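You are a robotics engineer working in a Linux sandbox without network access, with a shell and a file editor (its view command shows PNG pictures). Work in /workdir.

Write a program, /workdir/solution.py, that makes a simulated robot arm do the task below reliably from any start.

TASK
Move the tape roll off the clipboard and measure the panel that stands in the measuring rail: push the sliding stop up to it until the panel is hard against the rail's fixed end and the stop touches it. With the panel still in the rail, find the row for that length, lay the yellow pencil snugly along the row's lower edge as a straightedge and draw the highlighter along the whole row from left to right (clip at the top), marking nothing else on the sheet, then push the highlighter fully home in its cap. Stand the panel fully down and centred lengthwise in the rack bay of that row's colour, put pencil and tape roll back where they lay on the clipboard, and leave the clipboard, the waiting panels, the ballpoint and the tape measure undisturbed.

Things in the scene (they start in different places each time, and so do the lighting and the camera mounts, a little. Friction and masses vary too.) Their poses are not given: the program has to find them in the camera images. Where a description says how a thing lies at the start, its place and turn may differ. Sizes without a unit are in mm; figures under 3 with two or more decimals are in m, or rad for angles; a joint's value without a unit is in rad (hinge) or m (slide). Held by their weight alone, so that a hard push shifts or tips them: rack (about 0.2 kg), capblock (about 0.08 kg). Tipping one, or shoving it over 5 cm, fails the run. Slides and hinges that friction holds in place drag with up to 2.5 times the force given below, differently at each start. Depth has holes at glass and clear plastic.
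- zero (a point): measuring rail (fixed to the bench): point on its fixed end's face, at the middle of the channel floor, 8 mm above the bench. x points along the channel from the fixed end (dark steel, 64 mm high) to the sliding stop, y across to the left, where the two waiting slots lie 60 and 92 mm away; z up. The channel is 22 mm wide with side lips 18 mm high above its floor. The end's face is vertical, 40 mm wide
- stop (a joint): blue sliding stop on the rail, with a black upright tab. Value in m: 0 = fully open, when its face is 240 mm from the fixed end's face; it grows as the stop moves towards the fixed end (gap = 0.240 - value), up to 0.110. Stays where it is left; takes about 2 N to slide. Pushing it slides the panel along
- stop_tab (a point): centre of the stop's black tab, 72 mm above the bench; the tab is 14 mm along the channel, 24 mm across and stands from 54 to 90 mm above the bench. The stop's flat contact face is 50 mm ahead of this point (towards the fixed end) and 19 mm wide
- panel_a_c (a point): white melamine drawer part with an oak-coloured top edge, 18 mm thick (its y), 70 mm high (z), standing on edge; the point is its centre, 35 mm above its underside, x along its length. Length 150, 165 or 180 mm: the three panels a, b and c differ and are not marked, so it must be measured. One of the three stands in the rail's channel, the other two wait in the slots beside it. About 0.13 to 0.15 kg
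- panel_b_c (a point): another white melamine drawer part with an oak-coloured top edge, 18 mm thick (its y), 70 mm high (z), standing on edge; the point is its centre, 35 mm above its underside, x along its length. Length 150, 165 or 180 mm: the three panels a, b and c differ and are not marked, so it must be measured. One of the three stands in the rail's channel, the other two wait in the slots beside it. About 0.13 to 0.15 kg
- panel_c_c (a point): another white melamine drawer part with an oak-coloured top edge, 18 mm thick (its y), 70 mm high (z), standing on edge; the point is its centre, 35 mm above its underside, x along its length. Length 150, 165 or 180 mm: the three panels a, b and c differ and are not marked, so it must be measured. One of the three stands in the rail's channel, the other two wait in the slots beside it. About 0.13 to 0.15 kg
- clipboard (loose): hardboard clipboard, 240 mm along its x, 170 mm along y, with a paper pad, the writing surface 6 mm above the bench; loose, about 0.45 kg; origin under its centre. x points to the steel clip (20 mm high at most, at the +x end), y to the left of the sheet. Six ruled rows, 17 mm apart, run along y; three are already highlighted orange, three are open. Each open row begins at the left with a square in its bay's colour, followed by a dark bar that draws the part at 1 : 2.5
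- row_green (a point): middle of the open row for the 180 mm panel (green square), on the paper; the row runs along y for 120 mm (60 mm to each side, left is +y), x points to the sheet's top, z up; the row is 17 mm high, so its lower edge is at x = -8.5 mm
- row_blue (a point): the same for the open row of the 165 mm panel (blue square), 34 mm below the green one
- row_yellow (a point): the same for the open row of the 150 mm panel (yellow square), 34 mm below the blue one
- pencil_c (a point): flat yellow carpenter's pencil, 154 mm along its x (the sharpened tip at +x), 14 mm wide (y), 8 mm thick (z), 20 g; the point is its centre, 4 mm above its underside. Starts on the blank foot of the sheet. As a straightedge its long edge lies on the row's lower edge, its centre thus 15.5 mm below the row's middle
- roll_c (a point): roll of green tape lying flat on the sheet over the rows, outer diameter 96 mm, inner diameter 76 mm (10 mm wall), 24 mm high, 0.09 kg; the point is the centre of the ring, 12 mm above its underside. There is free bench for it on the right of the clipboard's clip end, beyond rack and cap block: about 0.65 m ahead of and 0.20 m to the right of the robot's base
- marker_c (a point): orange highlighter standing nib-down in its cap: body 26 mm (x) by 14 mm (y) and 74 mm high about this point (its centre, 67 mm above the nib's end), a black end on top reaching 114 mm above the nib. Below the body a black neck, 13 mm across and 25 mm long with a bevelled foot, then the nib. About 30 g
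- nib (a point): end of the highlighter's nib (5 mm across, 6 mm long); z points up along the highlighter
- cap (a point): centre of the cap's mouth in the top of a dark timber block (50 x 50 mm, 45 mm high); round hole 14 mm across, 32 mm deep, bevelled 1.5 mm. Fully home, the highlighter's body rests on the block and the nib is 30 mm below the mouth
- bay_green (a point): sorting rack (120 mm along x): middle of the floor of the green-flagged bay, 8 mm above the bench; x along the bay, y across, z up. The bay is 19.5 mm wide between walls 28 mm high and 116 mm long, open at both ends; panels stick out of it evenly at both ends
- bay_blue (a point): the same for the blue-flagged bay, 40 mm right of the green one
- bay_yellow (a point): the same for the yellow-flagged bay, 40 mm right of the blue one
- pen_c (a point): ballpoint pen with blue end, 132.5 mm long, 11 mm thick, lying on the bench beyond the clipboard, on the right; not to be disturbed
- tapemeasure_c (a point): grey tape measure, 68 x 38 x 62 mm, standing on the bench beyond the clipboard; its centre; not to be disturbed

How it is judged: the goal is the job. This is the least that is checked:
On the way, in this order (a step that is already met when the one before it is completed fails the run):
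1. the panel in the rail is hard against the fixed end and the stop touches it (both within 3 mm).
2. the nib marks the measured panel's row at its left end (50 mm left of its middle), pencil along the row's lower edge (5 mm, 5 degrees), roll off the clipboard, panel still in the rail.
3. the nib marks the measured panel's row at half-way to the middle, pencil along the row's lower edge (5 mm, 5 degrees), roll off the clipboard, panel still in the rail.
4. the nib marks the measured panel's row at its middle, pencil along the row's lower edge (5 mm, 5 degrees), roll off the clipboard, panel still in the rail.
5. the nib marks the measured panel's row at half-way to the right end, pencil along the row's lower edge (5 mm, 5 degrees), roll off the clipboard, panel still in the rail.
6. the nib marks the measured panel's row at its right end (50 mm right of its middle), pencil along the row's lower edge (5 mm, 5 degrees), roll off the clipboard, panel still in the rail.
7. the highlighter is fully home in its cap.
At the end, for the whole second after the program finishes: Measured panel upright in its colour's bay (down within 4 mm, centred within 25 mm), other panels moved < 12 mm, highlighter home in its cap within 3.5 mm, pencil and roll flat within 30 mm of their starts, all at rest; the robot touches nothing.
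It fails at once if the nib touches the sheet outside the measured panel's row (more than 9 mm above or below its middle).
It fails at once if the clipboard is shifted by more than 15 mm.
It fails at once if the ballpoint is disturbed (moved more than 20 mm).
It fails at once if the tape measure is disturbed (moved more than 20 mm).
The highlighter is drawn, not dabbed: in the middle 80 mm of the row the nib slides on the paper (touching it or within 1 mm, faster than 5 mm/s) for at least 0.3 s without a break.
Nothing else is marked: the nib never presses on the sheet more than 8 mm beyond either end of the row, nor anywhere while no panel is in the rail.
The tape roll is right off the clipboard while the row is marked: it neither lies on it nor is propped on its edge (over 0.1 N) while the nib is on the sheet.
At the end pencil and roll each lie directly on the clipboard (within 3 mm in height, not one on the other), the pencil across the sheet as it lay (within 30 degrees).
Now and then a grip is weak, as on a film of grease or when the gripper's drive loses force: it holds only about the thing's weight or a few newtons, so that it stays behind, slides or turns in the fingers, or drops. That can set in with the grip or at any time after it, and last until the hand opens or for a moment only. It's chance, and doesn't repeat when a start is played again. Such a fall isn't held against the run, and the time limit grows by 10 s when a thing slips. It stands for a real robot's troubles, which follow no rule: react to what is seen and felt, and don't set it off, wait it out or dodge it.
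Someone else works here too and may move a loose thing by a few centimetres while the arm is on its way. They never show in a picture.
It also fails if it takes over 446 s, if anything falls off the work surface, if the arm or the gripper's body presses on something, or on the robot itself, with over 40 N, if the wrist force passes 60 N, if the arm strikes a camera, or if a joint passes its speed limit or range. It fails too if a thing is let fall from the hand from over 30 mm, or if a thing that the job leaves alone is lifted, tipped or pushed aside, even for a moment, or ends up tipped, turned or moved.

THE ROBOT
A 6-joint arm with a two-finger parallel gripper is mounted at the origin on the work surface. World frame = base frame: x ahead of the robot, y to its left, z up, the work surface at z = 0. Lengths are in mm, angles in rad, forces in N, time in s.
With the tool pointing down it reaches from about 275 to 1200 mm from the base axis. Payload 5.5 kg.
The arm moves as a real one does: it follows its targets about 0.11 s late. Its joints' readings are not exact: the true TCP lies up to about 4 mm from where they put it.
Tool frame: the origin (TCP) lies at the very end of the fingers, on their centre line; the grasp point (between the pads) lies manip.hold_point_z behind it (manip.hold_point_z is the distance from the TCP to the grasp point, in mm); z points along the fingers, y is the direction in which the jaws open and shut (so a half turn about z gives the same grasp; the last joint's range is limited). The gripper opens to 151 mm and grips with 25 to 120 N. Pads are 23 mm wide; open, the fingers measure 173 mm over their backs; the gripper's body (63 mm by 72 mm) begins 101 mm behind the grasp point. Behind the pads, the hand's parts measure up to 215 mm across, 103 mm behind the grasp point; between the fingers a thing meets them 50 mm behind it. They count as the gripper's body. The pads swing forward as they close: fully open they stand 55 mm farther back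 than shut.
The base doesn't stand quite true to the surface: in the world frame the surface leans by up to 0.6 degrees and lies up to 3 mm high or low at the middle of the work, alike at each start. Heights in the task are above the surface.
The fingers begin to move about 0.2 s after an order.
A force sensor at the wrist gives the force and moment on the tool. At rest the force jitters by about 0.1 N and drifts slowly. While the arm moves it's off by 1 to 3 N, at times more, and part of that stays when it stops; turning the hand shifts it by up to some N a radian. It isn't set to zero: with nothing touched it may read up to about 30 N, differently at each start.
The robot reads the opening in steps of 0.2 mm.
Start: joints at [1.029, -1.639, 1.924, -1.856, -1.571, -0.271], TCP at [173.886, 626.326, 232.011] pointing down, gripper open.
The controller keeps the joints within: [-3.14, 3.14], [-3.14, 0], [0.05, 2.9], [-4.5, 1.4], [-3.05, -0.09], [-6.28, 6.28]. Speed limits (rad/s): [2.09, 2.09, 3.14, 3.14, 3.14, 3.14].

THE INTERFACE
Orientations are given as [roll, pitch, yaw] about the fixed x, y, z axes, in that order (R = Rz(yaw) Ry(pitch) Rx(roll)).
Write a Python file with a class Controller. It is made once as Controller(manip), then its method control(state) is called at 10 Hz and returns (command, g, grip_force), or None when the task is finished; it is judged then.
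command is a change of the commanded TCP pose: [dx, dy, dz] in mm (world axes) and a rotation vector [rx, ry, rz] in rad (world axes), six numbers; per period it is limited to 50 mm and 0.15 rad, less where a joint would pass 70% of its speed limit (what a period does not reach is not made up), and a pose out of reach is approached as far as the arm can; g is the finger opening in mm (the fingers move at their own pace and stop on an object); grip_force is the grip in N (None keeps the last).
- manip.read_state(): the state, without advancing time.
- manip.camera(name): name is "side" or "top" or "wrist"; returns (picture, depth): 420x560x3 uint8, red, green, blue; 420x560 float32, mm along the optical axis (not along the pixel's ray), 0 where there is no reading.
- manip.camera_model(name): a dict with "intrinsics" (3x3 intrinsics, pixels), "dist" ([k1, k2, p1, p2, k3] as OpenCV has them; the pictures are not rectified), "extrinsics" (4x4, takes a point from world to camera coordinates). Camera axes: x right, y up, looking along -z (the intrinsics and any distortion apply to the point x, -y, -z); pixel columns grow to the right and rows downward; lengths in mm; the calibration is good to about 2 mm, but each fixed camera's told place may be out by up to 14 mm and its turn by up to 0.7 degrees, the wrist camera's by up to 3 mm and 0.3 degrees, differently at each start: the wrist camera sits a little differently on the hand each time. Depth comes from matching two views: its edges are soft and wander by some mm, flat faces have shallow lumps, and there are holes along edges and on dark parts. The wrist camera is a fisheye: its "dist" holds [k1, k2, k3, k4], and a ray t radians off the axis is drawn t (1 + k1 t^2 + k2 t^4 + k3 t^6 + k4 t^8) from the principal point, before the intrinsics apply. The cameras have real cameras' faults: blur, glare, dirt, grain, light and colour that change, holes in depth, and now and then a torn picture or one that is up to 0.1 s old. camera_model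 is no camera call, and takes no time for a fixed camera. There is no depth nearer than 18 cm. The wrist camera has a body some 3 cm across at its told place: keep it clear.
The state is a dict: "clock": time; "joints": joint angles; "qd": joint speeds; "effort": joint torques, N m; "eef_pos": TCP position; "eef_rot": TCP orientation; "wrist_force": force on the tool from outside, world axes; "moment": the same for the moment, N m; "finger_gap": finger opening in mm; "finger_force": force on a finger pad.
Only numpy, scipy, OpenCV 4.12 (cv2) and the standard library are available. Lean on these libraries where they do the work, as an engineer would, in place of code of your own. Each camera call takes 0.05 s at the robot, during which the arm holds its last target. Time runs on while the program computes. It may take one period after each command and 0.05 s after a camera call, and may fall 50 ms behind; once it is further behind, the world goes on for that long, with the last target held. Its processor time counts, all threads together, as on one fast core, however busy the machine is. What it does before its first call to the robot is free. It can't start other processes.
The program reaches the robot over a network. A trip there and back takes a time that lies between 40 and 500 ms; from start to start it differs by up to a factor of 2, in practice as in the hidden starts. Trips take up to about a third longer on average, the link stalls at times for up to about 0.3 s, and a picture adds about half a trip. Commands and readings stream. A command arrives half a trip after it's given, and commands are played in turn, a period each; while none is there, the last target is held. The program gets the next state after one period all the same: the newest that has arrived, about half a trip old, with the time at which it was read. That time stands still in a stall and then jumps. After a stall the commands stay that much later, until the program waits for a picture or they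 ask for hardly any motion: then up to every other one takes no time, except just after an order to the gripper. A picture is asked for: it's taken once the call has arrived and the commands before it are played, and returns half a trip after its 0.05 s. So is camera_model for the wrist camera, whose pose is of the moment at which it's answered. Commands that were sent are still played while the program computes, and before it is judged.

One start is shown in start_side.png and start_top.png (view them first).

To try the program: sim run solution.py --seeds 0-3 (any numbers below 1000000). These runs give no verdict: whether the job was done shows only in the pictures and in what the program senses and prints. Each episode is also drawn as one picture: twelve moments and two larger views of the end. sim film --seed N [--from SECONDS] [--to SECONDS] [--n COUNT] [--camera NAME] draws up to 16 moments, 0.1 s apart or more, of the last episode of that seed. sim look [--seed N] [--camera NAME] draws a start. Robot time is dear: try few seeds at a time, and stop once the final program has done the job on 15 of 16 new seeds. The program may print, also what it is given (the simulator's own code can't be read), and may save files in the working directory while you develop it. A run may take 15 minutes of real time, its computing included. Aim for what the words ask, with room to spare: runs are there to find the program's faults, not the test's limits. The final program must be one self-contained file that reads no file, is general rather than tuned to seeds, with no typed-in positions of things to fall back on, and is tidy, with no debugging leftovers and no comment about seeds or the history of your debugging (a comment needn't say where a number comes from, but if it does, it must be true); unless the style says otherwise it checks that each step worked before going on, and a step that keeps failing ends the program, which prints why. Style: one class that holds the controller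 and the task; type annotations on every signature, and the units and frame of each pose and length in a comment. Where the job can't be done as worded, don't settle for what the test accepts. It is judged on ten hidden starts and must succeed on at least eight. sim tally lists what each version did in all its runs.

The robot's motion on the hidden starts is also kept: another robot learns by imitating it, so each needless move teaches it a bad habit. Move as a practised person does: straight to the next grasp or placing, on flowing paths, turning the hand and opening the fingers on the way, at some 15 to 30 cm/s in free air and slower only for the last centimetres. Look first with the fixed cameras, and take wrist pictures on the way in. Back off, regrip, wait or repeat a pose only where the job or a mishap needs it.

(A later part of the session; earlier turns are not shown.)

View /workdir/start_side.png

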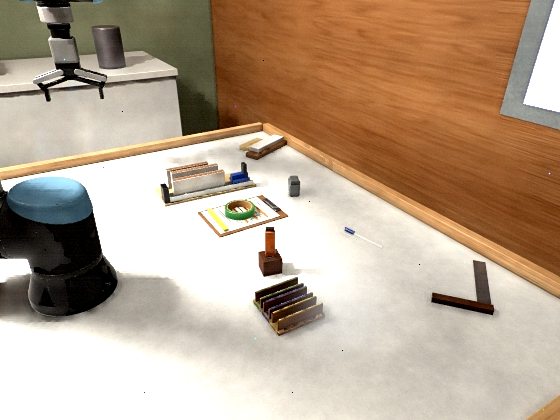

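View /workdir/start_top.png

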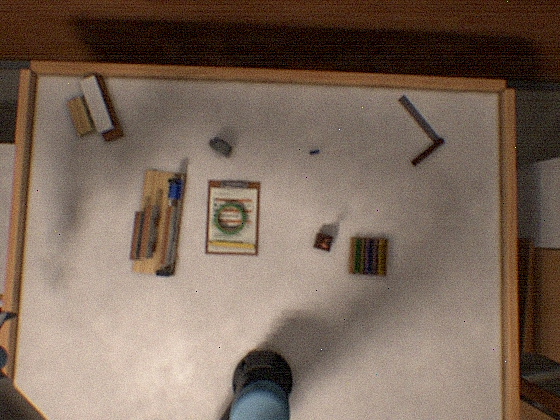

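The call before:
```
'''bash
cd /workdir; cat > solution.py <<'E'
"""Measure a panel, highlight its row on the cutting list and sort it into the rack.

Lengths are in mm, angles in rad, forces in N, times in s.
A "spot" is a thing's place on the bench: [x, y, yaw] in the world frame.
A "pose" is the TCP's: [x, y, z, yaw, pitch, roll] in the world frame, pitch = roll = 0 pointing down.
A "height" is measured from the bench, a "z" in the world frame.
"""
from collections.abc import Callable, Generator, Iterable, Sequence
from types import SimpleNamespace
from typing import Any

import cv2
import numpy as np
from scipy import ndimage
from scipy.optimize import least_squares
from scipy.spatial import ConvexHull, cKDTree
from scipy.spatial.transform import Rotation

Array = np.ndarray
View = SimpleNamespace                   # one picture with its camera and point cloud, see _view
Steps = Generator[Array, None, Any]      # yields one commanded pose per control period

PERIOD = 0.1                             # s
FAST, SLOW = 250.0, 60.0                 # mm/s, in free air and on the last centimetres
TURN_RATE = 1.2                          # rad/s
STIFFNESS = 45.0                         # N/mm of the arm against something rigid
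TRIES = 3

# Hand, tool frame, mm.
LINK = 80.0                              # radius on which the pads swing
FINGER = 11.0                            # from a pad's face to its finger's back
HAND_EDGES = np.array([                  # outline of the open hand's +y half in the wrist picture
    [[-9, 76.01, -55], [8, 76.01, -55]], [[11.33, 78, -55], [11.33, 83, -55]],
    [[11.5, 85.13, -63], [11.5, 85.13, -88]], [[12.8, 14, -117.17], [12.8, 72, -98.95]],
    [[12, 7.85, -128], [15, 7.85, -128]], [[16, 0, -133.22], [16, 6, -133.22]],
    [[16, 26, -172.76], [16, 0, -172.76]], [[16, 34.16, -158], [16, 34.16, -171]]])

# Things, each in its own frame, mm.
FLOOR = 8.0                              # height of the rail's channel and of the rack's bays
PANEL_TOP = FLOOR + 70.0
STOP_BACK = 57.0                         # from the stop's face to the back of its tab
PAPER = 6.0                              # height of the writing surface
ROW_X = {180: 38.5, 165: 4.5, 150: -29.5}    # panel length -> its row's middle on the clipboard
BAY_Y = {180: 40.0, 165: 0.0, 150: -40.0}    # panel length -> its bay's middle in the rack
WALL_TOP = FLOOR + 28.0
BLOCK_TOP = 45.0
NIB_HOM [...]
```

View /workdir/v.png

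```text
d/s_00.pk ['fit 0.99 d[ 1.5  -0.59  0.54  0.   -0.   -0.  ]', 'search 0.95', 'search 0.60', 'search 0.68', 'search 0.69', 'search 0.79', 'search 0.69'] 1.09 [ 610. -260.    0.]
d/s_01.pk ['fit 0.96 d[ 1.16  2.25 -0.05  0.   -0.   -0.  ]', 'search 0.92', 'search 0.65', 'search 0.71', 'search 0.74', 'search 0.78', 'search 0.60'] 1.06 [ 700. -190.    0.]
d/s_02.pk ['fit 1.00 d[ 1.33 -0.14 -0.28  0.    0.   -0.  ]', 'search 0.95', 'search 0.68', 'search 0.67', 'search 0.65', 'search 0.80', 'search 0.59'] 1.04 [ 700. -160.    0.]
d/s_03.pk ['fit 0.99 d[-0.92 -0.16  0.99 -0.    0.   -0.  ]', 'search 0.95', 'search 0.64', 'search 0.75', 'search 0.61', 'search 0.68', 'search 0.68'] 1.05 [ 650. -200.    0.]
d/s_04.pk ['fit 0.97 d[-1.11  0.4  -2.97  0.    0.   -0.  ]', 'search 0.93', 'search 0.64', 'search 0.68', 'search 0.65', 'search 0.84', 'search 0.63'] 1.05 [520. -90.   0.]
d/s_05.pk ['fit 0.97 d[-2.62 -0.43 -1.72  0.    0.   -0.01]', 'search 0.96', 'search 0.55', 'search 0.70', 'search 0.69', 'search 0.83', 'search 0.67'] 1.04 [ 650. -200.    0.]
d/s_06.pk ['fit 0.96 d[-0.62 -0.5   1.66  0.    0.   -0.  ]', 'search 0.92', 'search 0.68', 'search 0.70', 'search 0.63', 'search 0.80', 'search 0.46'] 1.06 [ 650. -180.    0.]
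d/s_07.pk ['fit 0.97 d[-0.41  1.79  0.09  0.    0.    0.  ]', 'search 0.94', 'search 0.64', 'search 0.70', 'search 0.61', 'search 0.86', 'search 0.68'] 1.06 [ 450. -150.    0.]
d/s_08.pk ['fit 0.98 d[ 0.33  1.96  0.18  0.01  0.   -0.  ]', 'search 0.95', 'search 0.70', 'search 0.75', 'search 0.62', 'search 0.78', 'search 0.62'] 1.08 [ 630. -300.    0.]
d/s_09.pk ['fit 0.99 d[-0.13 -0.6   0.78  0.01 -0.   -0.  ]', 'search 0.96', 'search 0.59', 'search 0.70', 'search 0.67', 'search 0.80', 'search 0.50'] 1.07 [ 730. -250.    0.]
d/s_10.pk ['fit 0.96 d[ 1.7   1.72 -1.95 -0.   -0.   -0.  ]', 'search 0.94', 'search 0.69', 'search 0.69', 'search 0.66', 'search 0.78', 'search 0.59'] 1.06 [ 660. -170.    0.]
d/s_11.pk ['fit 0.97 d[ 1.92  0.11 -1.39  0.01  0.   -0.  ]', 'search 0.94', 'search 0.52', 'search 0.66', 'search 0.67', 'search 0.81', 'search 0.64'] 1.02 [ 630. -310.    0.]
d/s_12.pk ['fit 0.98 d[-1.61  0.32  1.41  0.    0.   -0.  ]', 'search 0.96', 'search 0.71', 'search 0.73', 'search 0.67', 'search 0.82', 'search 0.67'] 1.01 [ 470. -140.    0.]
d/s_13.pk ['fit 0.96 d[-0.3  -0.87  1.11  0.01 -0.   -0.  ]', 'search 0.90', 'search 0.60', 'search 0.67', 'search 0.69', 'search 0.73', 'search 0.67'] 0.95 [ 650. -180.    0.]
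d/s_14.pk ['fit 0.99 d[ 0.89 -0.67  0.25  0.   -0.   -0.  ]', 'search 0.91', 'search 0.58', 'search 0.70', 'search 0.71', 'search 0.85', 'search 0.65'] 0.96 [ 650. -200.    0.]
d/s_15.pk ['fit 0.98 d[-1.1   2.93  0.98  0.    0.   -0.  ]', 'search 0.95', 'search 0.68', 'search 0.70', 'search 0.68', 'search 0.63', 'search 0.62'] 0.95 [ 650. -180.    0.]
```

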